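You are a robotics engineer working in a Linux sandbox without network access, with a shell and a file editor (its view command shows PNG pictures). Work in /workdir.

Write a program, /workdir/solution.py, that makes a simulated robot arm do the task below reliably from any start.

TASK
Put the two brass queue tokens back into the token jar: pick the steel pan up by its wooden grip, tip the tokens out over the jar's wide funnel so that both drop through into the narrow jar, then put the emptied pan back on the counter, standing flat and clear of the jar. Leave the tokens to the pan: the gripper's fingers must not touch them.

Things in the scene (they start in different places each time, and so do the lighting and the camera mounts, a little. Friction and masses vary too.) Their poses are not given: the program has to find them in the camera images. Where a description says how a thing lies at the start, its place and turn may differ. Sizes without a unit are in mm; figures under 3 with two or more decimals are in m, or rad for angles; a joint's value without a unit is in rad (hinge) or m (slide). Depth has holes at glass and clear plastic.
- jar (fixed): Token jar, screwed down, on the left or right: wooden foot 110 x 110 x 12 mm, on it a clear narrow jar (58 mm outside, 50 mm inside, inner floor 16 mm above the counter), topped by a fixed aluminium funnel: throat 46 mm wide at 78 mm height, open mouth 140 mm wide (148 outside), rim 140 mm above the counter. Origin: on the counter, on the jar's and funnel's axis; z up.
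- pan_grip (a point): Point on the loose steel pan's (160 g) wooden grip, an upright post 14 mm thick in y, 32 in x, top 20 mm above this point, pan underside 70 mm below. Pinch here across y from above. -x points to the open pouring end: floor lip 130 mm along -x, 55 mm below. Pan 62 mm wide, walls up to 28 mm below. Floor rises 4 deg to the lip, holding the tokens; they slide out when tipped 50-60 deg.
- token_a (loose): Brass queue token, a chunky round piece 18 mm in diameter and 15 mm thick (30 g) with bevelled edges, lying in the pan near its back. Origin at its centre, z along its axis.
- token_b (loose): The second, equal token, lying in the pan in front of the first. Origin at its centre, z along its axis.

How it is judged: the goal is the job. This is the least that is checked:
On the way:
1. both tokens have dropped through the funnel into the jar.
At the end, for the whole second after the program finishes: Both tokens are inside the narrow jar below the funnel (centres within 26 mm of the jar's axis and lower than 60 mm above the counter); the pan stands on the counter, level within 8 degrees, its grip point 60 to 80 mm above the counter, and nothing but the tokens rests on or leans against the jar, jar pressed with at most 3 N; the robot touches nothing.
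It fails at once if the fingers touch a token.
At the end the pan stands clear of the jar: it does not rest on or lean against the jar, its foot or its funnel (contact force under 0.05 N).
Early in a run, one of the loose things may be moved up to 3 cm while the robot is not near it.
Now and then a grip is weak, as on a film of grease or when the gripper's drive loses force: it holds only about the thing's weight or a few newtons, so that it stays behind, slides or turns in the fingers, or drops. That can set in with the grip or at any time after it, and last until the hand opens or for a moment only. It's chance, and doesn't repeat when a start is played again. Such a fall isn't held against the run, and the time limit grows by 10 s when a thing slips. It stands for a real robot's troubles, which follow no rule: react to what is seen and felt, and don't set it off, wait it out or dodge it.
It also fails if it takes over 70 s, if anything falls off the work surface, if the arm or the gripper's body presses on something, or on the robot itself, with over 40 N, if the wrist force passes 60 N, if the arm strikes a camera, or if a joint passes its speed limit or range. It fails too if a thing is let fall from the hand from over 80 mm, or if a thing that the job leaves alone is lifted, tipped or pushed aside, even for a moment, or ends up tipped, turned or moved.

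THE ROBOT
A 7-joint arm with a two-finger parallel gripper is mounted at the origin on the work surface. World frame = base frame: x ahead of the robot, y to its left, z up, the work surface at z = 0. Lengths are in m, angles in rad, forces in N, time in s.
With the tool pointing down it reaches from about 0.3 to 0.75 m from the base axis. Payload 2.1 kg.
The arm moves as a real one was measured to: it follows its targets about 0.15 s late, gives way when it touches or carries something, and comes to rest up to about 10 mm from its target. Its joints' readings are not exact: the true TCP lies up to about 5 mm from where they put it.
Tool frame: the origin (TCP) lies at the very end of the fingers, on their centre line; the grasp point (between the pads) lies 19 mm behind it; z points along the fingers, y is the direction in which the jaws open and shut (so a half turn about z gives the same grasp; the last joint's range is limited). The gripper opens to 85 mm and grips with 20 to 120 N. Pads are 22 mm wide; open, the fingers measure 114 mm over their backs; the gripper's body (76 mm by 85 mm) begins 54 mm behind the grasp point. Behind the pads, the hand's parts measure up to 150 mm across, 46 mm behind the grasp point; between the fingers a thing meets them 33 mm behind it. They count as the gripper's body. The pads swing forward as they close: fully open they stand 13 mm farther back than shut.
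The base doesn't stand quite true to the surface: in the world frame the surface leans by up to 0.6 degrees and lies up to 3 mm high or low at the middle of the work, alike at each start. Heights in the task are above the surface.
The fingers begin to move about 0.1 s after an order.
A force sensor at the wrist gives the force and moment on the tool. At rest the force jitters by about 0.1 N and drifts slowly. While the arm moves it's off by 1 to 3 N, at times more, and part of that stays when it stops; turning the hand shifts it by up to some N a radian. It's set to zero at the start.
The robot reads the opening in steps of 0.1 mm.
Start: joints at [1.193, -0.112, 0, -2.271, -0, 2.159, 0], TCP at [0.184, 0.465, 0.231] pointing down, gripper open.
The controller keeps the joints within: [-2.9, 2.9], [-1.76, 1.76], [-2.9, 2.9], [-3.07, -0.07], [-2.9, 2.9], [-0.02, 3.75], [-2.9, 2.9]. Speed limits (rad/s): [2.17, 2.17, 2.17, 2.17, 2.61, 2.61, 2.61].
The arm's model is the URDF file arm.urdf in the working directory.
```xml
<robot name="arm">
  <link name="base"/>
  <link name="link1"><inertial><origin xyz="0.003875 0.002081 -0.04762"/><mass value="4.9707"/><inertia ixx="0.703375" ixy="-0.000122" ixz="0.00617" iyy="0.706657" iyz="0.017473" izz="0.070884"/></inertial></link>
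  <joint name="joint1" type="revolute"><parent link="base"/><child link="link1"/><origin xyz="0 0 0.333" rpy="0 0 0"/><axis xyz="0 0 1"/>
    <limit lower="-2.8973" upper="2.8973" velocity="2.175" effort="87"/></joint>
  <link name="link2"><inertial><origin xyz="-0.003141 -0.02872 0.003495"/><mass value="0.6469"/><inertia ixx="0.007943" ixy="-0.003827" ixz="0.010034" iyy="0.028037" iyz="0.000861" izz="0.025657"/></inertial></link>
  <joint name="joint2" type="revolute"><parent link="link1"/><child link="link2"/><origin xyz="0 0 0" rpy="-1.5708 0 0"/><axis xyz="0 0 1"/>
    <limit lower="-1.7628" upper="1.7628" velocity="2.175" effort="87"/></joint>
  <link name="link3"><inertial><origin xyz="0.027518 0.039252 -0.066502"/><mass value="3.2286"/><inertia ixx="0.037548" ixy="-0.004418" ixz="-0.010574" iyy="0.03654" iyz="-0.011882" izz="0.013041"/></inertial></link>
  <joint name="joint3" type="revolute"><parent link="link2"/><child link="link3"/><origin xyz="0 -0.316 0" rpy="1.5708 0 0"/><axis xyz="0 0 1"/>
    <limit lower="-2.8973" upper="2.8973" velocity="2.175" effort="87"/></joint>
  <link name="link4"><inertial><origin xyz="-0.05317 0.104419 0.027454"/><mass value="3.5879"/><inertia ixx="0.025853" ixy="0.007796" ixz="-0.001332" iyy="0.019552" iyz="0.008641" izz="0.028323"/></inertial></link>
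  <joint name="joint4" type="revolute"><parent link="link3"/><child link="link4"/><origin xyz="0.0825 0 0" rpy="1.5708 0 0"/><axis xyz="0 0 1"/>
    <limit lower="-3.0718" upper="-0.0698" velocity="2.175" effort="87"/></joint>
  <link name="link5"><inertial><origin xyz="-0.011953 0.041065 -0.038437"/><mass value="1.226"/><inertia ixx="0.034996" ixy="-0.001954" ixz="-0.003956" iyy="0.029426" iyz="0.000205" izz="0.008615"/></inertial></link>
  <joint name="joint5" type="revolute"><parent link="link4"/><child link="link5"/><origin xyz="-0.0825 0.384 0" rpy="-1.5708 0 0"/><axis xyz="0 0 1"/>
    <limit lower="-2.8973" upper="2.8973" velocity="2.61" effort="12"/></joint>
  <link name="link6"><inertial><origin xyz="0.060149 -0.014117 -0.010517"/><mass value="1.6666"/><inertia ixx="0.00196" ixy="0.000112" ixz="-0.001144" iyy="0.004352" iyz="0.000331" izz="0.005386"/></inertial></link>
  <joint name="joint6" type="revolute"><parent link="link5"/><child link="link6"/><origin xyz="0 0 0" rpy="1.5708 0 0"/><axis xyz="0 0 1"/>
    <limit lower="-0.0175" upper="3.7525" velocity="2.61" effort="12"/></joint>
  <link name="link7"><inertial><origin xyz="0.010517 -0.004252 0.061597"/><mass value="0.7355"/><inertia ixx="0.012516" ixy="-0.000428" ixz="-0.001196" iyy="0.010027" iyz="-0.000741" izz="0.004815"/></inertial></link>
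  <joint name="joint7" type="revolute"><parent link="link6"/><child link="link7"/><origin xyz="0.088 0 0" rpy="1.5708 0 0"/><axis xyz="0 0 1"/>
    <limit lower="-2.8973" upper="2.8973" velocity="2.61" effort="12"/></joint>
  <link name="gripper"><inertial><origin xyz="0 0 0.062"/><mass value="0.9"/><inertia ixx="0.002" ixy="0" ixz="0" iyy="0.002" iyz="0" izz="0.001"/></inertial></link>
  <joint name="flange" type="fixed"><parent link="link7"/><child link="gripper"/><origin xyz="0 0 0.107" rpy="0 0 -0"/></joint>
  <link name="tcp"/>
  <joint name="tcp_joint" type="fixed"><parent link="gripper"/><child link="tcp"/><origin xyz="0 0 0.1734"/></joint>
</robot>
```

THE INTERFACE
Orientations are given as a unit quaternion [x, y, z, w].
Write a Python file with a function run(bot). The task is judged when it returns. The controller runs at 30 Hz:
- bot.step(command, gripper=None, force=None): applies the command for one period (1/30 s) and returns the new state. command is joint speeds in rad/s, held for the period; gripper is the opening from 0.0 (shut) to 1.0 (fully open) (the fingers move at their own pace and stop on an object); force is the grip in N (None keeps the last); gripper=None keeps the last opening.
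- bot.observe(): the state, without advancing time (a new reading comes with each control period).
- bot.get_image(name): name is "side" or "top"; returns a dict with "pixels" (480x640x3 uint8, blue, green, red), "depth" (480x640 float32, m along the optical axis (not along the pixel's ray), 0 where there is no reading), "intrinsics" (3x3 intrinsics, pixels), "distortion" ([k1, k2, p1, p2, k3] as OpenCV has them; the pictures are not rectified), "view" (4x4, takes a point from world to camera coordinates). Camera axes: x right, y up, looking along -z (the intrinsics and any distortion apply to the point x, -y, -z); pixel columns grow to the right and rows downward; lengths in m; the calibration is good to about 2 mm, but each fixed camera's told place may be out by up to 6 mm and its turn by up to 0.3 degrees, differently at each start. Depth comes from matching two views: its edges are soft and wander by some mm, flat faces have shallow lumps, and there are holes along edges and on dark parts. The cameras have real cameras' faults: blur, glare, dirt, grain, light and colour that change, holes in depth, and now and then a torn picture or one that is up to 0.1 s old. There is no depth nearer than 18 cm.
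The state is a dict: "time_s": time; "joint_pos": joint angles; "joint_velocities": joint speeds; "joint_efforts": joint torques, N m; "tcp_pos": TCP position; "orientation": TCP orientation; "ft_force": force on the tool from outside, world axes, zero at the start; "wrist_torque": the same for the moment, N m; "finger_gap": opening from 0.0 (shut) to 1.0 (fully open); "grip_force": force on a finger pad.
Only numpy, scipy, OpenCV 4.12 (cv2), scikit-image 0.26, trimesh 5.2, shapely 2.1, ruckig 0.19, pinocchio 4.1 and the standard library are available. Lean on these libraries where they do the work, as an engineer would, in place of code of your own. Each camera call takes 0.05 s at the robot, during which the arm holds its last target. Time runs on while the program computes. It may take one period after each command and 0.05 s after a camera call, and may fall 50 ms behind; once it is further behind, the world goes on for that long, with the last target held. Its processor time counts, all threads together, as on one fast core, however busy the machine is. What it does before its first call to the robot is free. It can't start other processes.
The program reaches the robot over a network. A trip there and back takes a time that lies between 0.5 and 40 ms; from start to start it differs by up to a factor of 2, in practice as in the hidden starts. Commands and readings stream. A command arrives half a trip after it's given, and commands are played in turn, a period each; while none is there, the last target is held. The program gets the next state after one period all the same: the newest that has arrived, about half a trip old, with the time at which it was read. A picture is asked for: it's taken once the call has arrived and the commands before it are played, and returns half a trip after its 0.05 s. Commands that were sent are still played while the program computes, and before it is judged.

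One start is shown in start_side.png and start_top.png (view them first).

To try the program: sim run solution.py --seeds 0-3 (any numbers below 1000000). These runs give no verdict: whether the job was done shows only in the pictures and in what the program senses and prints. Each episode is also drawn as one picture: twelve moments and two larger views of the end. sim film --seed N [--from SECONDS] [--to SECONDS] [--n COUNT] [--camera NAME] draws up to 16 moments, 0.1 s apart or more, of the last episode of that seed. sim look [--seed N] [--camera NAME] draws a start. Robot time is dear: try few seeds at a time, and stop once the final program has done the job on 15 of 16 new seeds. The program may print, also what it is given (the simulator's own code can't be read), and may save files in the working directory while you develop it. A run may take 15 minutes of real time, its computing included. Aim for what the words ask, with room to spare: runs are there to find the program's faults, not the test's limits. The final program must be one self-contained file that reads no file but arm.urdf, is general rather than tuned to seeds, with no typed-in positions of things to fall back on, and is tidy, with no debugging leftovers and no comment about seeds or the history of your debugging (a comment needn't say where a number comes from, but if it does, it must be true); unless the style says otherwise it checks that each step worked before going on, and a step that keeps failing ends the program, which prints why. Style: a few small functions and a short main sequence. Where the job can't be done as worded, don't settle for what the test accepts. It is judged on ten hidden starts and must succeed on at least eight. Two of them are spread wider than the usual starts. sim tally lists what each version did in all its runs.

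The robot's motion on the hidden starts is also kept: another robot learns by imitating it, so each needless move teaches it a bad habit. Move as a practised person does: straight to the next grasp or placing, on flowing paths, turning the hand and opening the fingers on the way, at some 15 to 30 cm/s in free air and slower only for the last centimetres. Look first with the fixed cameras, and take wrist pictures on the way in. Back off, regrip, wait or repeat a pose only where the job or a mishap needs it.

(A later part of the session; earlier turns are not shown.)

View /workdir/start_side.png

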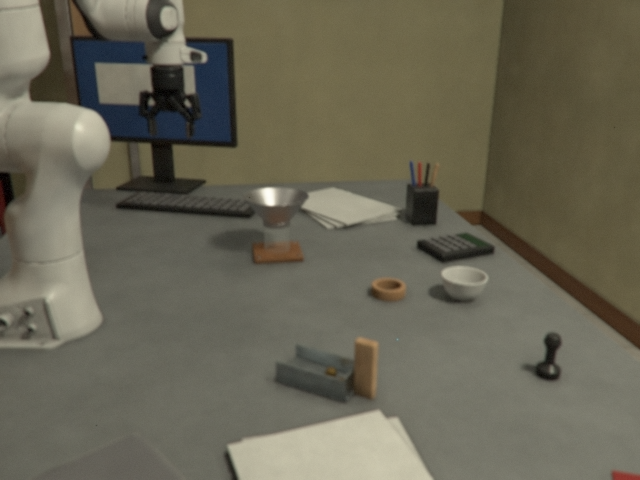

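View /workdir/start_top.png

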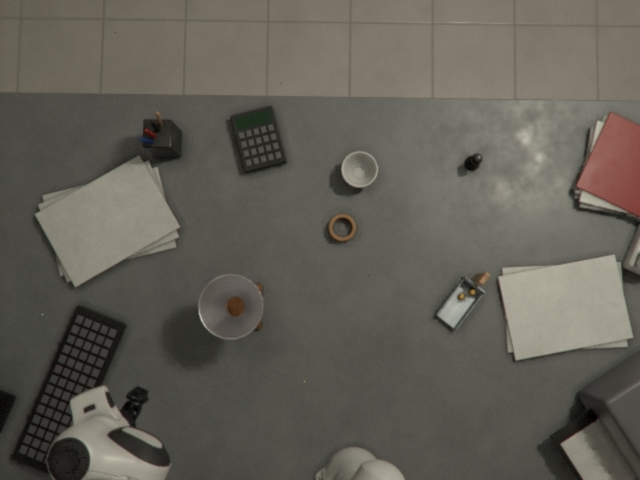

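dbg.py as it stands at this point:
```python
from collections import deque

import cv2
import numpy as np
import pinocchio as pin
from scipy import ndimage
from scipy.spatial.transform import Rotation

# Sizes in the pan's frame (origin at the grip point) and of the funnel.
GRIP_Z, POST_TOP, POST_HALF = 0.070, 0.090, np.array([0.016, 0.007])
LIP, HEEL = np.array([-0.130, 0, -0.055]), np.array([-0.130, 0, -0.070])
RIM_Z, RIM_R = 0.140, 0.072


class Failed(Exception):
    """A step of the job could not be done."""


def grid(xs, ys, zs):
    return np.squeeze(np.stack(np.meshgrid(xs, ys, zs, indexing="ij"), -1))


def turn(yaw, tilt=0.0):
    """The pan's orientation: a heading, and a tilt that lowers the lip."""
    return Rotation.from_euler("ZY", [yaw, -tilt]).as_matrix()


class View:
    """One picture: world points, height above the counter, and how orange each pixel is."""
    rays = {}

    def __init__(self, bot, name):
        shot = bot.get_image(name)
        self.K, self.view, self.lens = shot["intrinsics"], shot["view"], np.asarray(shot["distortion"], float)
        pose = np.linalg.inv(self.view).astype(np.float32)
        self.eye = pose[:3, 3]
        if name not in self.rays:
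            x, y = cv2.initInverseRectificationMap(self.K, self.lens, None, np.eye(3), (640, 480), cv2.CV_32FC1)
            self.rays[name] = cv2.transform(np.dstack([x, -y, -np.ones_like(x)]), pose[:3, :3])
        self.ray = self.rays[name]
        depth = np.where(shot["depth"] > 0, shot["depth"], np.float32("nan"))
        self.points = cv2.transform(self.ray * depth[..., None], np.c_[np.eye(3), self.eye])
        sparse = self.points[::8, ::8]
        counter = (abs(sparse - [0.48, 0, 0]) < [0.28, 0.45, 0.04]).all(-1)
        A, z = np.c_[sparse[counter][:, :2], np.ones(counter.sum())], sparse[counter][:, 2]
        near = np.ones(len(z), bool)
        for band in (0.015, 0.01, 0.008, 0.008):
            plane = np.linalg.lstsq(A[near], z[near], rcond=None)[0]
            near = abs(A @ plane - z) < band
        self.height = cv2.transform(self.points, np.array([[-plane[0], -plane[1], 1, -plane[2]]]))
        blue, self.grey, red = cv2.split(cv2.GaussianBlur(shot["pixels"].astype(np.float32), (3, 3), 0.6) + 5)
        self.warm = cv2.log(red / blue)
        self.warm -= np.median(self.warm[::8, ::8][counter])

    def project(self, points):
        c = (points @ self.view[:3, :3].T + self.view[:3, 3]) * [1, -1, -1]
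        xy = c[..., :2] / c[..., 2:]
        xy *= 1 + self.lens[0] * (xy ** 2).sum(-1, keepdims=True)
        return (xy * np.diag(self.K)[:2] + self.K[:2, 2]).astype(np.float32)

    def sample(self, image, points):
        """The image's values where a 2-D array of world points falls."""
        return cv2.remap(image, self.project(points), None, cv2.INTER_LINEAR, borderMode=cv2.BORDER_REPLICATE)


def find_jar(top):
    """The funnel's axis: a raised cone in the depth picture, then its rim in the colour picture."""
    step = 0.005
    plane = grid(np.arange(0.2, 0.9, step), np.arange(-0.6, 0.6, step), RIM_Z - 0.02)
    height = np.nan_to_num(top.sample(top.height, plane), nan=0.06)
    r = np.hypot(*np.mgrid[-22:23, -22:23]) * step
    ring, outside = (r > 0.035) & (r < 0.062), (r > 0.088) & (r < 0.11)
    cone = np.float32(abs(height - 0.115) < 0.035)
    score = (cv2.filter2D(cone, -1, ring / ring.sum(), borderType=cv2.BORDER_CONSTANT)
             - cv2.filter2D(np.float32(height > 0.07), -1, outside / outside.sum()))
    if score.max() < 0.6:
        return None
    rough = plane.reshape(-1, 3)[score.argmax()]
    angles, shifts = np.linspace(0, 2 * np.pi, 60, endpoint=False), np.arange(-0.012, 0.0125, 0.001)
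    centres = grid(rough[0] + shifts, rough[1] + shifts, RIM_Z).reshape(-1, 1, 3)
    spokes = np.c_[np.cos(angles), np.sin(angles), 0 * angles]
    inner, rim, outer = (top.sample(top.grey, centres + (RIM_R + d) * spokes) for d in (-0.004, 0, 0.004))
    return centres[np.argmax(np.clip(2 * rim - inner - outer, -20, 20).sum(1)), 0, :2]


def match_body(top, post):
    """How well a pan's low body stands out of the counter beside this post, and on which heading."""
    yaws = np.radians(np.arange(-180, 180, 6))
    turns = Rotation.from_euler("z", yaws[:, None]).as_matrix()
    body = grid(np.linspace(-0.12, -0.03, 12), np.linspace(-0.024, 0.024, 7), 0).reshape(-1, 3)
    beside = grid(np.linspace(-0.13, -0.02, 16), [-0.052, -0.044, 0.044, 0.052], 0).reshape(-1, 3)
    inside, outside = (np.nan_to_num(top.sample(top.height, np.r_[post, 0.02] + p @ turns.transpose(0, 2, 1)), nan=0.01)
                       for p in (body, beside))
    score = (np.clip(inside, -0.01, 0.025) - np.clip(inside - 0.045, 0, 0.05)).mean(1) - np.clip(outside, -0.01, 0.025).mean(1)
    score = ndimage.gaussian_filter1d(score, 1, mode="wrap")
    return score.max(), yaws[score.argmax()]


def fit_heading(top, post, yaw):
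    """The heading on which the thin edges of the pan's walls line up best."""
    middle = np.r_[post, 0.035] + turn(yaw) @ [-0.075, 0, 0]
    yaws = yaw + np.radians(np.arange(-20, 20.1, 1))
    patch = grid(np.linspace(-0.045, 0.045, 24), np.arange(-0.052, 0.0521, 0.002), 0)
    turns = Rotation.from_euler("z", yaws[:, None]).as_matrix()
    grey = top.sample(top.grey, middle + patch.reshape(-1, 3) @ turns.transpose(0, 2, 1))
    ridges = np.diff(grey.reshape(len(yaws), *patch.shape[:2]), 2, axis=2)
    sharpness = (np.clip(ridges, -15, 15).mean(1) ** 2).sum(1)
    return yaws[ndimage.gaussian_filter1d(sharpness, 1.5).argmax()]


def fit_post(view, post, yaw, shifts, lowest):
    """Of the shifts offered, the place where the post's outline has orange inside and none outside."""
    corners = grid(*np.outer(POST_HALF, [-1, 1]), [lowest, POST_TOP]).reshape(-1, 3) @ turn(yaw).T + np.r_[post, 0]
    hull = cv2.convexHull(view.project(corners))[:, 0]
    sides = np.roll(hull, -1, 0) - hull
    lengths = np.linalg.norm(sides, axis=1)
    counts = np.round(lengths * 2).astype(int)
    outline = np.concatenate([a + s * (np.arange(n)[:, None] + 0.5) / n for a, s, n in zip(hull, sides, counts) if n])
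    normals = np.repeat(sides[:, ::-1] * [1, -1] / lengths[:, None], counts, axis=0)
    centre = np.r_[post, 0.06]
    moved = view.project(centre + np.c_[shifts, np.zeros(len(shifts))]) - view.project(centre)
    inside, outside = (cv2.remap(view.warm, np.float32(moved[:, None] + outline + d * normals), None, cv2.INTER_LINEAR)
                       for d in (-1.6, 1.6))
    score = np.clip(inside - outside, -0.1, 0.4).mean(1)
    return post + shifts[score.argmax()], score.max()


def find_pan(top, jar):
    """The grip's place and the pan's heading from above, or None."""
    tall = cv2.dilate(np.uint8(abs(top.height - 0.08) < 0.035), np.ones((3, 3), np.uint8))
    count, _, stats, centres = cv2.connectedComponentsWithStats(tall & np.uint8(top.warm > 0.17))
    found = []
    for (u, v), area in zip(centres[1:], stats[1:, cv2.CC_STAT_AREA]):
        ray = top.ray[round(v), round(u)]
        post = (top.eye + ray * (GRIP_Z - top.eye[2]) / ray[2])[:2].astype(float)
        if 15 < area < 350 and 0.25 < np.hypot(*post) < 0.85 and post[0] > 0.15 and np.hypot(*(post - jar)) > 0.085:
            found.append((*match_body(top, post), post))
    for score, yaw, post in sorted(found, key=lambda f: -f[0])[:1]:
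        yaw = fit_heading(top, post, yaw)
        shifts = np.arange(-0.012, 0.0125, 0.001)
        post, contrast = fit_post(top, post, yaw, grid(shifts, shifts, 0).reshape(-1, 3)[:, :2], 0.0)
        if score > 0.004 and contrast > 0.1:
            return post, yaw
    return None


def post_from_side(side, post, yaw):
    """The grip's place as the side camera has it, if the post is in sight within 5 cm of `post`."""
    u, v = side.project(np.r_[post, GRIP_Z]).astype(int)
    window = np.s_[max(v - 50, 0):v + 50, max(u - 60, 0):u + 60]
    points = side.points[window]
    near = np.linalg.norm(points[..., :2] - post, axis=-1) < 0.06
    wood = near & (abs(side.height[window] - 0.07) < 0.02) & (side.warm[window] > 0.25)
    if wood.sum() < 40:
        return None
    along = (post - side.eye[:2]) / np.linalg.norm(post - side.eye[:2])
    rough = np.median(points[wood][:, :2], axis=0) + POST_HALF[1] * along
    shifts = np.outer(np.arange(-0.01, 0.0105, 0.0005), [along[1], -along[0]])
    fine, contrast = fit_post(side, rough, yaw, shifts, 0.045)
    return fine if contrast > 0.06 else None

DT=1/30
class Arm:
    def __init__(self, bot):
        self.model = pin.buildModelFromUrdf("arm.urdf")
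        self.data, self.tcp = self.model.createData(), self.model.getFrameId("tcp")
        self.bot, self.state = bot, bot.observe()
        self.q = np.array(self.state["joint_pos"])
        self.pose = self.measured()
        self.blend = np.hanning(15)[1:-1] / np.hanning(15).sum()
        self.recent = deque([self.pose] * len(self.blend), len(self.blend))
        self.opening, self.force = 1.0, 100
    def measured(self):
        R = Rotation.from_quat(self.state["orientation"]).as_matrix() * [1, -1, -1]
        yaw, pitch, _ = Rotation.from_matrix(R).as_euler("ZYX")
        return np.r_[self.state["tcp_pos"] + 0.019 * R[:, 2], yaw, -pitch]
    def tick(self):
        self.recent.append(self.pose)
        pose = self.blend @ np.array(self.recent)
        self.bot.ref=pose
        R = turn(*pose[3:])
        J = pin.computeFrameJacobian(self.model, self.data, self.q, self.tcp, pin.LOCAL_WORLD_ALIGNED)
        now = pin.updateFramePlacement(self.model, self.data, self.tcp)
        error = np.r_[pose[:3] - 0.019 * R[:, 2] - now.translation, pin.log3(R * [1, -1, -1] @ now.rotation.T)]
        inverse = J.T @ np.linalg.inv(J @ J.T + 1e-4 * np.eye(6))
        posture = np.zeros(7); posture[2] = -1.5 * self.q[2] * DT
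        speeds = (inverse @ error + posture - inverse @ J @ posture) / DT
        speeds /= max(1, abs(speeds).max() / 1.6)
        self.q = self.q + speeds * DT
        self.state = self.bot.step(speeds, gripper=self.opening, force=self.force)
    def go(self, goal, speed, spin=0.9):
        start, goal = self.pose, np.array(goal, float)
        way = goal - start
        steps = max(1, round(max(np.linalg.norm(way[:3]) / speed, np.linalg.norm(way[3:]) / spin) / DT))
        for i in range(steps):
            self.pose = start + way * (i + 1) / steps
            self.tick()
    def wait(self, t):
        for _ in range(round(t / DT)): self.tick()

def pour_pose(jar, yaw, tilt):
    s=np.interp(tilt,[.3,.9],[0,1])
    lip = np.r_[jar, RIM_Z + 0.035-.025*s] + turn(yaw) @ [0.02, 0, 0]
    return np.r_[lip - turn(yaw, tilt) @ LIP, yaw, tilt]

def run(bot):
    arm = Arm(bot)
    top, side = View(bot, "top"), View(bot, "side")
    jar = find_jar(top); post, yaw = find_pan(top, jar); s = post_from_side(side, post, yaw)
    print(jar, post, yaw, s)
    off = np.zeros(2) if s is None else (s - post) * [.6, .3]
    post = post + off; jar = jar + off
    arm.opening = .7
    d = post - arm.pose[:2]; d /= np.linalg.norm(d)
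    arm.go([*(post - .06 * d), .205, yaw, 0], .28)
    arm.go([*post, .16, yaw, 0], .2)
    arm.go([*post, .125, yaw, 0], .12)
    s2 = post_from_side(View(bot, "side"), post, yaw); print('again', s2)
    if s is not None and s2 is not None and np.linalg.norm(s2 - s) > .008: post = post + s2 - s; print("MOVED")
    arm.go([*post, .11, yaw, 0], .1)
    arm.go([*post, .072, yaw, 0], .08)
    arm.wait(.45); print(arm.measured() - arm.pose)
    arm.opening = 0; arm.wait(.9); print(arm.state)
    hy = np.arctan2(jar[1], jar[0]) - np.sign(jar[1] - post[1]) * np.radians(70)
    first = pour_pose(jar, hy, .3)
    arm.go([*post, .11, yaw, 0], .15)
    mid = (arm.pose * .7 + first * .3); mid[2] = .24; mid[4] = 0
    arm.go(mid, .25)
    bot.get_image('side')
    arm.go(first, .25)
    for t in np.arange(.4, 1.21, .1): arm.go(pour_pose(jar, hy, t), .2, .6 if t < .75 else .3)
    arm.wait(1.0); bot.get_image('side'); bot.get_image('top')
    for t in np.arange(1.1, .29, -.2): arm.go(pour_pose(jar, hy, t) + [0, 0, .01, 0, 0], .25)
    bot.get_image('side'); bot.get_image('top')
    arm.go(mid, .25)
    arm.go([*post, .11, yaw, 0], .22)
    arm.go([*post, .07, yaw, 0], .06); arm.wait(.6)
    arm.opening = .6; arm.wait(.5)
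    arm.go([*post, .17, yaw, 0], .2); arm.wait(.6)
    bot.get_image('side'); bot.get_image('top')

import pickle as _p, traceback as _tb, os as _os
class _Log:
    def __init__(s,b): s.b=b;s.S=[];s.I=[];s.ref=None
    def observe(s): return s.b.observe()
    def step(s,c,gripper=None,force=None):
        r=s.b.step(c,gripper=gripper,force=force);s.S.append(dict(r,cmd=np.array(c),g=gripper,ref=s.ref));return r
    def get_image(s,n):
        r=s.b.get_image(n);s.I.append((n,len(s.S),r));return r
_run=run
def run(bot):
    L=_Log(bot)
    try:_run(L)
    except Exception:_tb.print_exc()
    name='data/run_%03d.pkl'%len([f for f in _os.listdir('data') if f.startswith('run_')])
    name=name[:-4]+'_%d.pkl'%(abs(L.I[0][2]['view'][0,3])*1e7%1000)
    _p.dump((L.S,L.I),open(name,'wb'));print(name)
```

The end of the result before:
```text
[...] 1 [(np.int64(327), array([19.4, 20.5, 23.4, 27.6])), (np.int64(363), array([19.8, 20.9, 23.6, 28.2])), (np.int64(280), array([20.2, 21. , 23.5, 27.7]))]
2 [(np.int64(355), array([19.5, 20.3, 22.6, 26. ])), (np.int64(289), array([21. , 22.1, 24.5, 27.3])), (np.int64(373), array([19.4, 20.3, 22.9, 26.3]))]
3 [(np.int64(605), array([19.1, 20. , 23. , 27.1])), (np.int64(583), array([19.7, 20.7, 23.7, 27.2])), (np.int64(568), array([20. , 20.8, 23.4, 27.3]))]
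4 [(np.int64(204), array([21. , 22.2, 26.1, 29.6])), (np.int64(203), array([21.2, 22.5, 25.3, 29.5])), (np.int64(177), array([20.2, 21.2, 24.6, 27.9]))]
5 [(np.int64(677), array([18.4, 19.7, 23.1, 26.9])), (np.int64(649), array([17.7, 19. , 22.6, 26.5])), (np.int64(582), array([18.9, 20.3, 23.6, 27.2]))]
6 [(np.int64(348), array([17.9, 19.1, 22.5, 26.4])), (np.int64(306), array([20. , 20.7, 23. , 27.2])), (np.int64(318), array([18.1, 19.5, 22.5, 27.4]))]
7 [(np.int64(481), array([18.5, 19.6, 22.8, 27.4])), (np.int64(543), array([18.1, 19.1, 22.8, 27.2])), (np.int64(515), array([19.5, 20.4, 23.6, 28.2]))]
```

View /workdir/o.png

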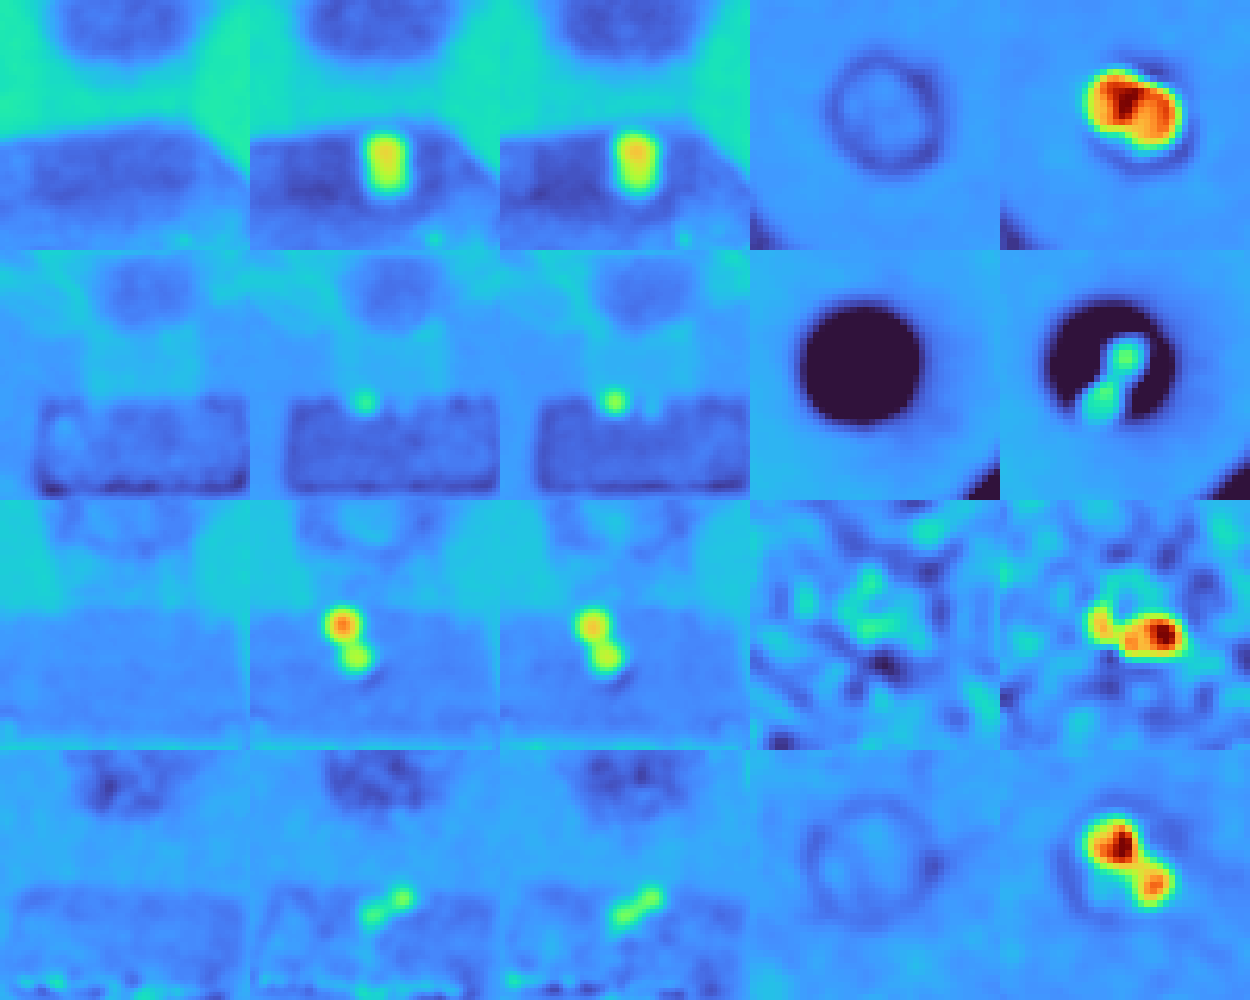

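```bash
cd /workdir; cat > solution.py <<'E'
"""Pour two brass tokens from the steel pan into the funnel jar and put the pan back.

A pose is (x, y, z, heading, tilt) of the pan's grip point; a positive tilt lowers the lip.
"""
from collections import deque

import cv2
import numpy as np
import pinocchio as pin
from scipy import ndimage
from scipy.spatial.transform import Rotation

DT = 1 / 30
TRIES = 4

GRIP_Z, POST_TOP = 0.070, 0.090             # heights on the standing pan
POST_HALF = np.array([0.016, 0.007])
LIP = np.array([-0.130, 0, -0.055])         # from the grip point
TOE = np.array([-0.130, 0, -0.070])         # the underside's edge below the lip
RIM_Z, RIM_R = 0.140, 0.072
PAD_BACK = 0.019                            # from the TCP to the grasp point

FAST, NEAR, SLOW = 0.27, 0.13, 0.05         # m/s
OPEN, FIRM, LIGHT = 0.7, 100, 20            # finger opening; grip forces, N
POUR_TILT = 1.1


class Failed(Exception):
    """The job cannot go on."""


class Mishap(Exception):
    """A step went wrong and may be tried again."""


def grid(xs, ys, zs):
    return np.squeeze(np.stack(np.meshgrid(xs, ys, zs, indexing="ij"), -1))


def turn(heading, tilt=0.0):
    return Rotation.from_euler("ZY", [heading, -tilt]).as_matrix()


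def turned(points, headings):
    """The points once for each heading."""
    return points.reshape(-1, 3) @ Rotation.from_euler("z", headings[:, None]).as_matrix().transpose(0, 2, 1)


def raised(pose, z):
    return np.r_[pose[:2], z, pose[3:]]


# ---------------------------------------------------------------- seeing

class View:
    """One picture as world points, heights above the counter and colour measures."""
    rays = {}

    def __init__(self, bot, name):
        shot = bot.get_image(name)
        self.K, self.view, self.lens = shot["intrinsics"], shot["view"], np.asarray(shot["distortion"], float)
        mount = np.linalg.inv(self.view).astype(np.float32)
        if name not in self.rays:
            x, y = cv2.initInverseRectificationMap(self.K, self.lens, None, np.eye(3), (640, 480), cv2.CV_32FC1)
            self.rays[name] = cv2.transform(np.dstack([x, -y, -np.ones_like(x)]), mount[:3, :3])
        self.eye, self.ray = mount[:3, 3], self.rays[name]
        depth = np.where(shot["depth"] > 0, shot["depth"], np.float32("nan"))
        self.points = cv2.transform(self.ray * depth[..., None], np.c_[np.eye(3), self.eye])

        sparse = self.points[::8, ::8]
        counter = (abs(sparse - [0.48, 0, 0]) < [0.28, 0.45, 0.04]).all(-1)
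        A, z = np.c_[sparse[counter][:, :2], np.ones(counter.sum())], sparse[counter][:, 2]
        flat = np.ones(len(z), bool)
        for band in (0.015, 0.01, 0.008, 0.008):
            plane = np.linalg.lstsq(A[flat], z[flat], rcond=None)[0]
            flat = abs(A @ plane - z) < band
        self.height = cv2.transform(self.points, np.array([[-plane[0], -plane[1], 1, -plane[2]]]))

        colour = cv2.GaussianBlur(shot["pixels"].astype(np.float32), (3, 3), 0.6) + 5
        blue, green, red = cv2.split(cv2.log(colour))
        self.grey = cv2.extractChannel(colour, 1)
        self.warm = red - blue - np.median((red - blue)[::8, ::8][counter])     # wood and brass
        self.yellow = green - (red + blue) / 2                                  # brass, not wood

    def project(self, points):
        c = (points @ self.view[:3, :3].T + self.view[:3, 3]) * [1, -1, -1]
        xy = c[..., :2] / c[..., 2:]
        xy *= 1 + self.lens[0] * (xy ** 2).sum(-1, keepdims=True)
        return (xy * np.diag(self.K)[:2] + self.K[:2, 2]).astype(np.float32)

    def sample(self, image, points):
        """The image's values where a 2-D array of world points falls."""
        return cv2.remap(image, self.project(points), None, cv2.INTER_LINEAR, borderMode=cv2.BORDER_REPLICATE)

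    def around(self, point, reach):
        """Points (x, y, height) and their warmth in the part of the picture round a world point."""
        u, v = self.project(point).astype(int)
        n = int(self.K[0, 0] * reach / np.linalg.norm(point - self.eye))
        window = np.s_[max(v - n, 0):max(v + n, 0), max(u - n, 0):max(u + n, 0)]
        return np.dstack([self.points[window][..., :2], self.height[window]]).reshape(-1, 3), self.warm[window].ravel()


def find_jar(top):
    """The funnel's axis, from its raised cone and then its bright rim; None if not seen."""
    step = 0.005
    plane = grid(np.arange(0.2, 0.9, step), np.arange(-0.6, 0.6, step), RIM_Z - 0.02)
    height = np.nan_to_num(top.sample(top.height, plane), nan=0.06)
    r = np.hypot(*np.mgrid[-22:23, -22:23]) * step
    cone, outside = (r > 0.035) & (r < 0.062), (r > 0.088) & (r < 0.11)
    score = (cv2.filter2D(np.float32(abs(height - 0.115) < 0.035), -1, cone / cone.sum(), borderType=cv2.BORDER_CONSTANT)
             - cv2.filter2D(np.float32(height > 0.07), -1, outside / outside.sum()))
    if score.max() < 0.6:
        return None
    x, y, _ = plane.reshape(-1, 3)[score.argmax()]
    shifts = np.arange(-0.012, 0.0125, 0.0015)
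    centres = grid(x + shifts, y + shifts, RIM_Z).reshape(-1, 1, 3)
    spokes = turned(np.array([1.0, 0, 0]), np.radians(np.arange(0, 360, 6)))[:, 0]
    inner, rim, outer = (top.sample(top.grey, centres + (RIM_R + d) * spokes) for d in (-0.004, 0, 0.004))
    return centres[np.clip(2 * rim - inner - outer, -20, 20).sum(1).argmax(), 0, :2]


def match_body(top, post):
    """How far a pan's low body stands out of the counter beside this post, and on which heading."""
    headings = np.radians(np.arange(-180, 180, 6))
    body = grid(np.linspace(-0.12, -0.03, 12), np.linspace(-0.024, 0.024, 7), 0)
    beside = grid(np.linspace(-0.13, -0.02, 16), [-0.052, -0.044, 0.044, 0.052], 0)
    on, off = (np.nan_to_num(top.sample(top.height, np.r_[post, 0.02] + turned(part, headings)), nan=0.01)
               for part in (body, beside))
    score = (np.clip(on, -0.01, 0.025) - np.clip(on - 0.045, 0, 0.05)).mean(1) - np.clip(off, -0.01, 0.025).mean(1)
    score = ndimage.gaussian_filter1d(score, 1, mode="wrap")
    return score.max(), headings[score.argmax()]


def fit_heading(top, post, heading):
    """The heading nearby on which the thin edges of the pan's walls line up best."""
    middle = np.r_[post, 0.035] + turn(heading) @ [-0.075, 0, 0]
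    headings = heading + np.radians(np.arange(-20, 21))
    patch = grid(np.linspace(-0.045, 0.045, 24), np.arange(-0.052, 0.053, 0.002), 0)
    grey = top.sample(top.grey, middle + turned(patch, headings)).reshape(-1, *patch.shape[:2])
    sharpness = (np.clip(np.diff(grey, 2, axis=2), -15, 15).mean(1) ** 2).sum(1)
    return headings[ndimage.gaussian_filter1d(sharpness, 1.5).argmax()]


def fit_post(view, post, heading, shifts, lowest):
    """The shifted place where the post's outline best parts wood from background, and the contrast there."""
    corners = grid(*np.outer(POST_HALF, [-1, 1]), [lowest, POST_TOP]).reshape(-1, 3) @ turn(heading).T
    hull = cv2.convexHull(view.project(corners + np.r_[post, 0]))[:, 0]
    sides = np.roll(hull, -1, 0) - hull
    lengths = np.linalg.norm(sides, axis=1)
    counts = np.ceil(2 * lengths).astype(int)
    outline = np.concatenate([np.linspace(a, a + s, n, endpoint=False) for a, s, n in zip(hull, sides, counts)])
    normals = np.repeat(sides[:, ::-1] * [1, -1] / lengths[:, None], counts, axis=0)
    middle = np.r_[post, 0.06]
    moved = view.project(middle + shifts) - view.project(middle)
    inside, outside = (cv2.remap(view.warm, np.float32(moved[:, None] + outline + d * normals), None, cv2.INTER_LINEAR)
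                       for d in (-1.6, 1.6))
    contrast = np.clip(inside - outside, -0.1, 0.4).mean(1)
    return post + shifts[contrast.argmax(), :2], contrast.max()


def find_pan(top, jar):
    """The standing pan's pose as the top camera has it; None if not seen."""
    tall = cv2.dilate(np.uint8(abs(top.height - 0.075) < 0.035), np.ones((5, 5), np.uint8))
    _, _, stats, centres = cv2.connectedComponentsWithStats(tall & np.uint8(top.warm > 0.17))
    shifts = grid(*[np.arange(-0.012, 0.0125, 0.001)] * 2, 0).reshape(-1, 3)
    best, pose = 0, None
    for (u, v), area in zip(centres[1:], stats[1:, cv2.CC_STAT_AREA]):
        ray = top.ray[round(v), round(u)]
        post = (top.eye + ray * (0.06 - top.eye[2]) / ray[2])[:2].astype(float)
        if 20 < area < 400 and post[0] > 0.2 and np.hypot(*post) < 0.85 and np.hypot(*(post - jar)) > 0.085:
            body, heading = match_body(top, post)
            post, contrast = fit_post(top, post, heading, shifts, 0.0)
            if body > 0.004 and contrast > 0.09 and body * contrast > best:
                best, pose = body * contrast, np.r_[post, GRIP_Z, heading, 0]
    if pose is not None:
        pose[3] = fit_heading(top, pose[:2], pose[3])
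        pose[:2] = fit_post(top, pose[:2], pose[3], shifts, 0.0)[0]
    return pose


def post_from_side(side, pan):
    """Where the side camera has the upright post, within 6 cm of the pose given; None if not seen."""
    points, warm = side.around(pan[:3], 0.08)
    wood = (np.linalg.norm(points[:, :2] - pan[:2], axis=1) < 0.06) & (abs(points[:, 2] - GRIP_Z) < 0.02) & (warm > 0.25)
    if wood.sum() < 40:
        return None
    away = (pan[:2] - side.eye[:2]) / np.linalg.norm(pan[:2] - side.eye[:2])
    rough = np.median(points[wood, :2], axis=0) + POST_HALF[1] * away
    post, contrast = fit_post(side, rough, pan[3], np.outer(np.arange(-0.01, 0.0105, 0.0005), [away[1], -away[0], 0]), 0.045)
    return post if contrast > 0.06 else None


def droop(side, pose, jar):
    """The angle by which the pan's front hangs lower than this pose puts it; 0 if it is hidden."""
    points, _ = side.around(pose[:3], 0.17)
    clear = (points[:, 2] > 0.018) & ((np.linalg.norm(points[:, :2] - jar, axis=1) > 0.09) | (points[:, 2] > RIM_Z + 0.02))
    x, y, z = ((points[clear] - pose[:3]) @ turn(*pose[3:])).T
    below = np.arctan2(-z, -x)
    front = (abs(y) < 0.045) & (abs(np.hypot(x, z) - 0.122) < 0.028) & (below > -0.4) & (below < 1.7)
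    return np.percentile(below[front], 15) - 0.37 if front.sum() > 80 else 0.0      # a level pan reads 0.37


def brass_in_jar(view, empty, jar):
    """How much yellower the jar's floor has turned since the picture of the empty jar."""
    floor = grid(*(jar[:, None] + np.arange(-0.034, 0.035, 0.002)), 0.025)
    change = cv2.GaussianBlur(view.sample(view.yellow, floor) - empty.sample(empty.yellow, floor), (0, 0), 1.5)
    return change[5:-5, 5:-5].max() - np.percentile(change, 30)


def tokens_in_pan(top, pan):
    """The number of brass spots on the standing pan's floor."""
    floor = pan[:3] + grid(np.arange(-0.126, -0.022, 0.002), np.arange(-0.028, 0.029, 0.002), -0.048) @ turn(pan[3]).T
    warm = cv2.GaussianBlur(top.sample(top.warm, floor), (0, 0), 1)
    spots = (warm == ndimage.maximum_filter(warm, 9)) & (warm > np.median(warm) + 0.2)
    return int(spots[1:-1].sum())


class Scene:
    """The jar's axis and the pan's pose, with the two cameras' disagreement shared out between them."""

    def __init__(self, bot):
        self.bot = bot
        for _ in range(TRIES):
            self.first = {name: View(bot, name) for name in ("top", "side")}
            self.jar = find_jar(self.first["top"])
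            self.pan = None if self.jar is None else find_pan(self.first["top"], self.jar)
            if self.pan is not None:
                break
        else:
            raise Failed("the jar and the pan were not both found")
        post = post_from_side(self.first["side"], self.pan)
        self.side_sees = post is not None and np.linalg.norm(post - self.pan[:2]) < 0.025
        gap = post - self.pan[:2] if self.side_sees else np.zeros(2)
        self.top_shift = gap * [0.6, 0.3]
        self.side_shift = self.top_shift - gap
        self.jar = self.jar + self.top_shift
        self.pan[:2] += self.top_shift

    def from_top(self):
        """Update the pan's pose; returns how many tokens it holds, or None if it is not seen."""
        top = View(self.bot, "top")
        pan = find_pan(top, self.jar)
        if pan is None:
            return None
        self.pan = pan + np.r_[self.top_shift, 0, 0, 0]
        return tokens_in_pan(top, pan)

    def from_side(self):
        """Follow the pan if it has moved; returns whether it is seen standing flat."""
        side = View(self.bot, "side")
        post = post_from_side(side, self.pan)
        if post is not None and np.linalg.norm(post + self.side_shift - self.pan[:2]) > 0.007:
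            self.pan[:2] = post + self.side_shift
        return post is not None and abs(droop(side, self.pan, self.jar)) < 0.12

    def droop(self, pose):
        return droop(View(self.bot, "side"), pose, self.jar)

    def tokens_in_jar(self, name):
        return brass_in_jar(View(self.bot, name), self.first[name], self.jar) > 0.05


# ---------------------------------------------------------------- moving

class Arm:
    """Runs straight legs through a smoothing window, so that one leg flows into the next."""

    def __init__(self, bot):
        self.model = pin.buildModelFromUrdf("arm.urdf")
        self.data, self.tcp = self.model.createData(), self.model.getFrameId("tcp")
        self.bot, self.state = bot, bot.observe()
        self.q = np.array(self.state["joint_pos"])
        self.pose = self.measured()
        self.window = np.hanning(15)[1:-1] / np.hanning(15).sum()
        self.recent = deque([self.pose] * len(self.window), len(self.window))
        self.sent = deque([self.pose] * 6, 6)           # reaches back as far as the arm lags
        self.trim = np.zeros(5)
        self.forces = deque([np.zeros(3)] * 20, 20)
        self.opening, self.fingers, self.force, self.holding = OPEN, 1.0, FIRM, False

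    def measured(self):
        R = Rotation.from_quat(self.state["orientation"]).as_matrix() * [1, -1, -1]
        heading, pitch, _ = Rotation.from_matrix(R).as_euler("ZYX")
        return np.r_[self.state["tcp_pos"] + PAD_BACK * R[:, 2], heading, -pitch]

    def joint_speeds(self, pose):
        """One step of inverse kinematics, with the elbow drawn upright as the hand moves."""
        R = turn(*pose[3:])
        J = pin.computeFrameJacobian(self.model, self.data, self.q, self.tcp, pin.LOCAL_WORLD_ALIGNED)
        now = pin.updateFramePlacement(self.model, self.data, self.tcp)
        error = np.r_[pose[:3] - PAD_BACK * R[:, 2] - now.translation, pin.log3(R * [1, -1, -1] @ now.rotation.T)]
        inverse = J.T @ np.linalg.inv(J @ J.T + 2e-4 * np.eye(6))
        step = inverse @ error
        elbow = -2 * self.q[2] * np.linalg.norm(step) * np.eye(7)[2]
        step += elbow - inverse @ J @ elbow
        step /= max(1, abs(step).max() / (1.7 * DT))
        limits = self.model.lowerPositionLimit + 0.06, self.model.upperPositionLimit - 0.06
        return (np.clip(self.q + step, *limits) - self.q) / DT

    def tick(self):
        self.recent.append(self.pose)
        self.sent.append(self.window @ np.array(self.recent))
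        if np.linalg.norm(self.sent[-1][:3] - self.sent[0][:3]) < 0.025:      # trim away sag and friction when slow
            miss = self.sent[0] - self.measured()
            miss[3] = 0
            self.trim = np.clip(self.trim + 2 * DT * miss, -np.array([0.012] * 3 + [0, 0.05]), [0.012] * 3 + [0, 0.05])
        speeds = self.joint_speeds(self.sent[-1] + self.trim)
        self.q = self.q + speeds * DT
        self.fingers += np.clip(self.opening - self.fingers, -2 * DT, 2 * DT)
        self.state = self.bot.step(speeds, gripper=self.fingers, force=self.force)
        self.forces.append(np.asarray(self.state["ft_force"]))
        if self.holding and self.state["finger_gap"] < 0.09:
            self.holding = False
            self.halt()
            raise Mishap("the pan has slipped out of the fingers")

    def go(self, goal, speed, spin=1.0, until=None):
        """Head for a pose; returns False, braking, if `until` comes true on the way."""
        way = goal - self.pose
        steps = int(np.ceil(max(np.linalg.norm(way[:3]) / speed, np.linalg.norm(way[3:]) / spin) / DT))
        return self.play(np.linspace(self.pose, goal, steps + 1)[1:], until)

    def wait(self, seconds, until=None):
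        return self.play([self.pose] * round(seconds / DT), until)

    def play(self, poses, until):
        for self.pose in poses:
            self.tick()
            if until and until():
                self.halt()
                return False
        return True

    def halt(self):
        self.pose = np.r_[self.measured()[:3], self.sent[-1][3:]]
        self.recent.extend([self.sent[-1]] * len(self.window))

    def bumped(self):
        forces = np.array(self.forces)
        return np.linalg.norm(forces[-2:].mean(0) - forces[:10].mean(0)) > 9

    def gripping(self):
        return 0.12 < self.state["finger_gap"] < 0.2 and self.state["grip_force"] > 0.8 * self.force

    def release(self):
        self.holding, self.opening, self.force = False, OPEN, FIRM
        self.wait(0.3)


def jar_gap(pose, jar):
    """The distance in plan from the pan's centre line to the funnel's rim."""
    line = pose[:2] + np.outer(np.linspace(0, 1, 8), (turn(pose[3]) @ LIP)[:2])
    return np.linalg.norm(line - jar, axis=1).min() - RIM_R


def travel(arm, goal, jar, safe_z):
    """Go straight to a pose, but stay at `safe_z` or higher on the stretch that passes the jar."""
    path = np.linspace(arm.pose, goal, 21)
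    near = [i for i, pose in enumerate(path) if jar_gap(pose, jar) < 0.07]
    for i in near[:1] + near[-1:]:
        if path[i, 2] < safe_z:
            arm.go(raised(path[i], safe_z), FAST)
    arm.go(goal, FAST)


def pour_pose(jar, heading, tilt):
    """The pose that has the lip over the funnel, a little short of its axis."""
    grip = jar + (turn(heading) @ [0.022, 0, 0] - turn(heading, tilt) @ LIP)[:2]
    return np.r_[grip, np.interp(tilt, [0, POUR_TILT], [0.267, 0.295]), heading, tilt]


# ---------------------------------------------------------------- the steps

def reach(arm, scene):
    """Bring the open fingers round the post, looking once more on the way in."""
    way = scene.pan[:2] - arm.pose[:2]
    short = scene.pan - np.r_[way * min(1, 0.05 / np.linalg.norm(way)), 0, 0, 0]
    travel(arm, raised(short, 0.185), scene.jar, 0.21)
    if not scene.side_sees:
        scene.from_top()
    arm.go(raised(scene.pan, 0.145), 0.2)
    arm.go(raised(scene.pan, 0.125), 0.08)
    planned = scene.pan.copy()
    if scene.side_sees and not (scene.from_side() or scene.from_side()):
        raise Mishap("the pan is not where it was")
    if np.any(scene.pan != planned):
        arm.go(raised(scene.pan, 0.12), NEAR)
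    if not (arm.go(scene.pan + [0, 0, 0.002, 0, 0], 0.09, until=arm.bumped) and arm.wait(0.3, until=arm.bumped)):
        raise Mishap("the fingers met something on the way down")


def grasp(arm, scene):
    """Close on the post and ease the pan off the counter; returns the pose it was taken from."""
    for _ in range(TRIES):
        arm.opening = 0
        arm.wait(0.55)
        if not 0.1 < arm.state["finger_gap"] < 0.22:
            raise Mishap("the fingers did not close on the post")
        home = raised(arm.pose, arm.measured()[2])
        if arm.gripping():
            if (arm.go(raised(home, home[2] + 0.034), 0.07, until=lambda: not arm.gripping())
                    and arm.wait(0.1, until=lambda: not arm.gripping())
                    and not all(scene.droop(arm.measured()) > 0.11 for _ in range(2))):
                arm.holding = True
                return home
            arm.halt()
            arm.go(home, 0.08)
            arm.wait(0.4, until=arm.bumped)
        print("The grip is weak: gripping again.")
        arm.release()
    raise Mishap("the grip keeps slipping")


def pour(arm, scene):
    """Carry the pan level to the funnel, tip it, and level it again on the way out."""
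    bearing = np.arctan2(scene.jar[1], scene.jar[0])
    heading = bearing + np.radians(60) * np.sign(np.arctan2(arm.pose[1], arm.pose[0]) - bearing)
    level = pour_pose(scene.jar, heading, 0)
    crest = raised(0.7 * arm.pose + 0.3 * level, 0.22)
    arm.go(raised(arm.pose, 0.125), 0.2)
    travel(arm, crest, scene.jar, 0.25)
    travel(arm, level, scene.jar, 0.25)
    arm.go(pour_pose(scene.jar, heading, 0.08), NEAR, spin=0.3)
    turned_by = scene.droop(arm.measured())
    turned_by = turned_by if turned_by > 0.2 else 0
    for last in (POUR_TILT, POUR_TILT + 0.2):
        for tilt in np.linspace(arm.pose[4] + turned_by, max(last, arm.pose[4] + turned_by), 9)[1:]:
            arm.go(pour_pose(scene.jar, heading, tilt) - [0, 0, 0, 0, turned_by], FAST, spin=0.55)
        arm.wait(0.5)
        if scene.tokens_in_jar("side"):
            break
    arm.go(raised(pour_pose(scene.jar, heading, 0.5), 0.305), FAST)


def set_down(arm, scene, home):
    """Stand the pan where it was taken from; one that has turned in the fingers is laid down over its toe."""
    travel(arm, raised(home, 0.19), scene.jar, 0.29)
    arm.go(raised(home, 0.16), 0.1)
    hang = scene.droop(arm.measured())
    if hang > 0.2:
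        print("The pan has turned in the fingers: laying it down.")
        arm.force = LIGHT
        toe = home[:3] + turn(home[3]) @ TOE
        arc = [np.r_[toe - turn(home[3], tilt) @ TOE, home[3], 0] for tilt in np.linspace(hang, 0, 6)]
        legs = [(raised(arc[0], arc[0][2] + 0.02), NEAR)] + [(pose, 0.08) for pose in arc]
    else:
        legs = [(raised(home, home[2] + 0.016), 0.16), (raised(home, home[2] - 0.001), 0.04)]
    if all(arm.go(pose, speed, until=arm.bumped) for pose, speed in legs):
        arm.wait(0.45, until=arm.bumped)
    arm.release()
    arm.go(raised(arm.pose, arm.pose[2] + 0.08), 0.18)
    arm.wait(0.4)


def look_again(arm, scene):
    """After a mishap, draw the hand out of the top camera's way and find the pan; returns its token count."""
    arm.release()
    arm.go(raised(arm.pose, max(arm.pose[2], 0.22)), 0.2)
    bearing = np.arctan2(arm.pose[1], arm.pose[0])
    for swing in (0.55, -0.55):
        aside = bearing + swing * np.sign(bearing)
        arm.go(np.r_[0.45 * np.cos(aside), 0.45 * np.sin(aside), 0.25, arm.pose[3], 0], FAST)
        arm.wait(0.5)
        for _ in range(2):
            tokens = scene.from_top()
            if tokens is not None:
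                return tokens
    raise Failed("the pan is not standing anywhere in sight")


def do_job(arm, scene):
    loaded = True
    for _ in range(TRIES):
        try:
            reach(arm, scene)
            home = grasp(arm, scene)
            if loaded:
                pour(arm, scene)
            set_down(arm, scene, home)
            if not any(scene.tokens_in_jar(name) for name in ("top", "side")):
                raise Mishap("no token shows in the jar")
            if scene.side_sees and not (scene.from_side() or scene.from_side()):
                raise Mishap("the pan is not seen standing flat")
            return
        except Mishap as mishap:
            print(f"Looking again: {mishap}.")
        loaded = look_again(arm, scene) > 0
        if not loaded and not any(scene.tokens_in_jar(name) for name in ("top", "side")):
            raise Failed("the tokens are neither in the pan nor in the jar")
        if not loaded and jar_gap(scene.pan, scene.jar) > 0.045:
            return
    raise Failed("too many mishaps")


def run(bot):
    arm = Arm(bot)
    try:
        do_job(arm, Scene(bot))
        print("Done: brass shows in the jar and the pan is back on the counter.")
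    except Failed as failure:
        print(f"Stopped: {failure}.")
E
cat > logwrap.txt <<'E'

import pickle as _p, traceback as _tb, os as _os
np.set_printoptions(precision=3,suppress=True)
class _Log:
    def __init__(s,b): s.b=b;s.S=[];s.I=[];s.ref=None;s.N=[]
    def observe(s): return s.b.observe()
    def step(s,c,gripper=None,force=None):
        r=s.b.step(c,gripper=gripper,force=force);s.S.append(dict(r,cmd=np.array(c),g=gripper,ref=_A[0].sent[-1]));return r
    def get_image(s,n):
        r=s.b.get_image(n);s.I.append((n,len(s.S),r));return r
_A=[];_L=[]
_ai=Arm.__init__
def _init(s,b):_ai(s,b);_A.append(s)
Arm.__init__=_init
def _spy(n):
    f=globals()[n]
    def g(*a):
        r=f(*a);_L[0].N.append('%s@%.1f=%s'%(n,_A[0].state['time_s'],np.round(r,3) if r is not None else r));return r
    globals()[n]=g
for _n in('find_jar','find_pan','post_from_side','droop','brass_in_jar','tokens_in_pan'):_spy(_n)
_run=run
def run(bot):
    L=_Log(bot);_L.append(L)
    try:_run(L)
    except Exception:print(_tb.format_exc())
    print(' '.join(L.N))
    w=[s['time_s'] for s in L.S if s['g']==0 and .1<s['finger_gap']<.2 and s['grip_force']<80]
    if len(w)>2:print('LOWGRIP',w[0],w[-1],len(w))
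    name='data/r_%d.pkl'%(abs(L.I[0][2]['view'][0,3])*1e9%100000)
    _p.dump((L.S,L.I),open(name,'wb'));print(name)
E
cat > go.sh <<'E'
cat solution.py logwrap.txt > dbg.py; sim run dbg.py --seeds $1 | sed 's/(forces smoothed.*limit)//' | tee -a runs.log
E
bash go.sh 4-9
```

```text
seed 4: ran (15.72 s)
  peaks : {'wrist_N': 6.28, 'joint_speed': 0.6}
  printed:
    Done: brass shows in the jar and the pan is back on the counter.
    find_jar@0.0=[ 0.632 -0.294] find_pan@0.0=[ 0.607  0.142  0.07  -0.419  0.   ] post_from_side@0.0=[0.606 0.142] post_from_side@2.5=[0.606 0.141] droop@2.5=0.007 droop@4.6=0.02 droop@6.7=0.021 brass_in_jar@9.1=0.114 droop@11.6=-0.049 brass_in_jar@14.3=0.175 post_from_side@14.3=[0.601 0.149] droop@14.3=0.006
    LOWGRIP 3.9417 9.0333 3
    data/r_50527.pkl
seed 5: ran (16.45 s, 0.07 s of it while the program computed)
  peaks : {'wrist_N': 5.2, 'joint_speed': 0.64}
  printed:
    Done: brass shows in the jar and the pan is back on the counter.
    find_jar@0.0=[0.512 0.284] find_pan@0.0=[ 0.465 -0.146  0.07  -0.209  0.   ] post_from_side@0.0=[ 0.464 -0.15 ] post_from_side@3.1=[ 0.464 -0.149] droop@3.1=-0.024 droop@5.2=-0.035 droop@7.3=-0.034 brass_in_jar@9.8=0.072 droop@12.3=-0.02 brass_in_jar@15.0=0.124 post_from_side@15.0=[ 0.464 -0.149] droop@15.0=-0.023
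    data/r_54372.pkl
seed 6: ran (15.54 s)
  peaks : {'wrist_N': 3.96, 'joint_speed': 0.64}
  printed:
    Done: brass shows in the jar and the pan is back on the counter.
    find_jar@0.0=[ 0.585 -0.249] find_pan@0.0=[ 0.68   0.148  0.07  -0.052  0.   ] post_from_side@0.0=[0.683 0.157] post_from_side@2.8=[0.683 0.156] droop@2.8=-0.007 droop@4.9=-0.017 droop@6.7=0.013 brass_in_jar@9.1=0.078 droop@11.5=0.019 brass_in_jar@14.1=0.247 post_from_side@14.1=[0.683 0.16 ] droop@14.1=-0.004
    data/r_31700.pkl
seed 7: ran (18.47 s)
  peaks : {'wrist_N': 5.68, 'joint_speed': 0.62}
  printed:
    The grip is weak: gripping again.
    Done: brass shows in the jar and the pan is back on the counter.
    find_jar@0.0=[0.653 0.157] find_pan@0.0=[ 0.456 -0.239  0.07  -0.681  0.   ] post_from_side@0.0=[ 0.45  -0.229] post_from_side@3.4=[ 0.45  -0.228] droop@3.4=-0.003 droop@7.0=-0.031 droop@9.2=-0.05 brass_in_jar@11.7=0.084 droop@14.3=-0.01 brass_in_jar@17.0=0.255 post_from_side@17.0=[ 0.451 -0.226] droop@17.0=-0.002
    LOWGRIP 4.8 5.5667 16
    data/r_17046.pkl
seed 8: ran (14.96 s)
  peaks : {'wrist_N': 4.3, 'joint_speed': 0.65}
  printed:
    Done: brass shows in the jar and the pan is back on the counter.
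    find_jar@0.0=[ 0.497 -0.112] find_pan@0.0=[0.525 0.32  0.07  0.593 0.   ] post_from_side@0.0=[0.521 0.316] post_from_side@2.0=[0.521 0.314] droop@2.0=0.021 droop@4.0=-0.04 droop@5.9=-0.053 brass_in_jar@8.4=0.067 droop@10.8=0.003 brass_in_jar@13.5=0.228 post_from_side@13.5=[0.519 0.313] droop@13.5=0.016
    data/r_74012.pkl
seed 9: ran (17.11 s)
  peaks : {'wrist_N': 10.8, 'joint_speed': 0.64}
  printed:
    Done: brass shows in the jar and the pan is back on the counter.
    find_jar@0.0=[0.51  0.299] find_pan@0.0=[ 0.559 -0.134  0.07   0.471  0.   ] post_from_side@0.0=[ 0.553 -0.131] post_from_side@3.2=[ 0.553 -0.13 ] droop@3.2=-0.022 droop@5.2=-0.031 droop@7.3=0.043 brass_in_jar@9.7=0.049 brass_in_jar@10.8=0.048 droop@13.5=0.121 brass_in_jar@15.7=0.122 post_from_side@15.7=[ 0.553 -0.128] droop@15.7=-0.024
    data/r_96842.pkl
seed 4 drawn, picture: /workdir/pics/film_18_4.png
seed 5 drawn, picture: /workdir/pics/film_18_5.png
seed 6 drawn, picture: /workdir/pics/film_18_6.png
seed 7 drawn, picture: /workdir/pics/film_18_7.png
seed 8 drawn, picture: /workdir/pics/film_18_8.png
seed 9 drawn, picture: /workdir/pics/film_18_9.png
6 run
```

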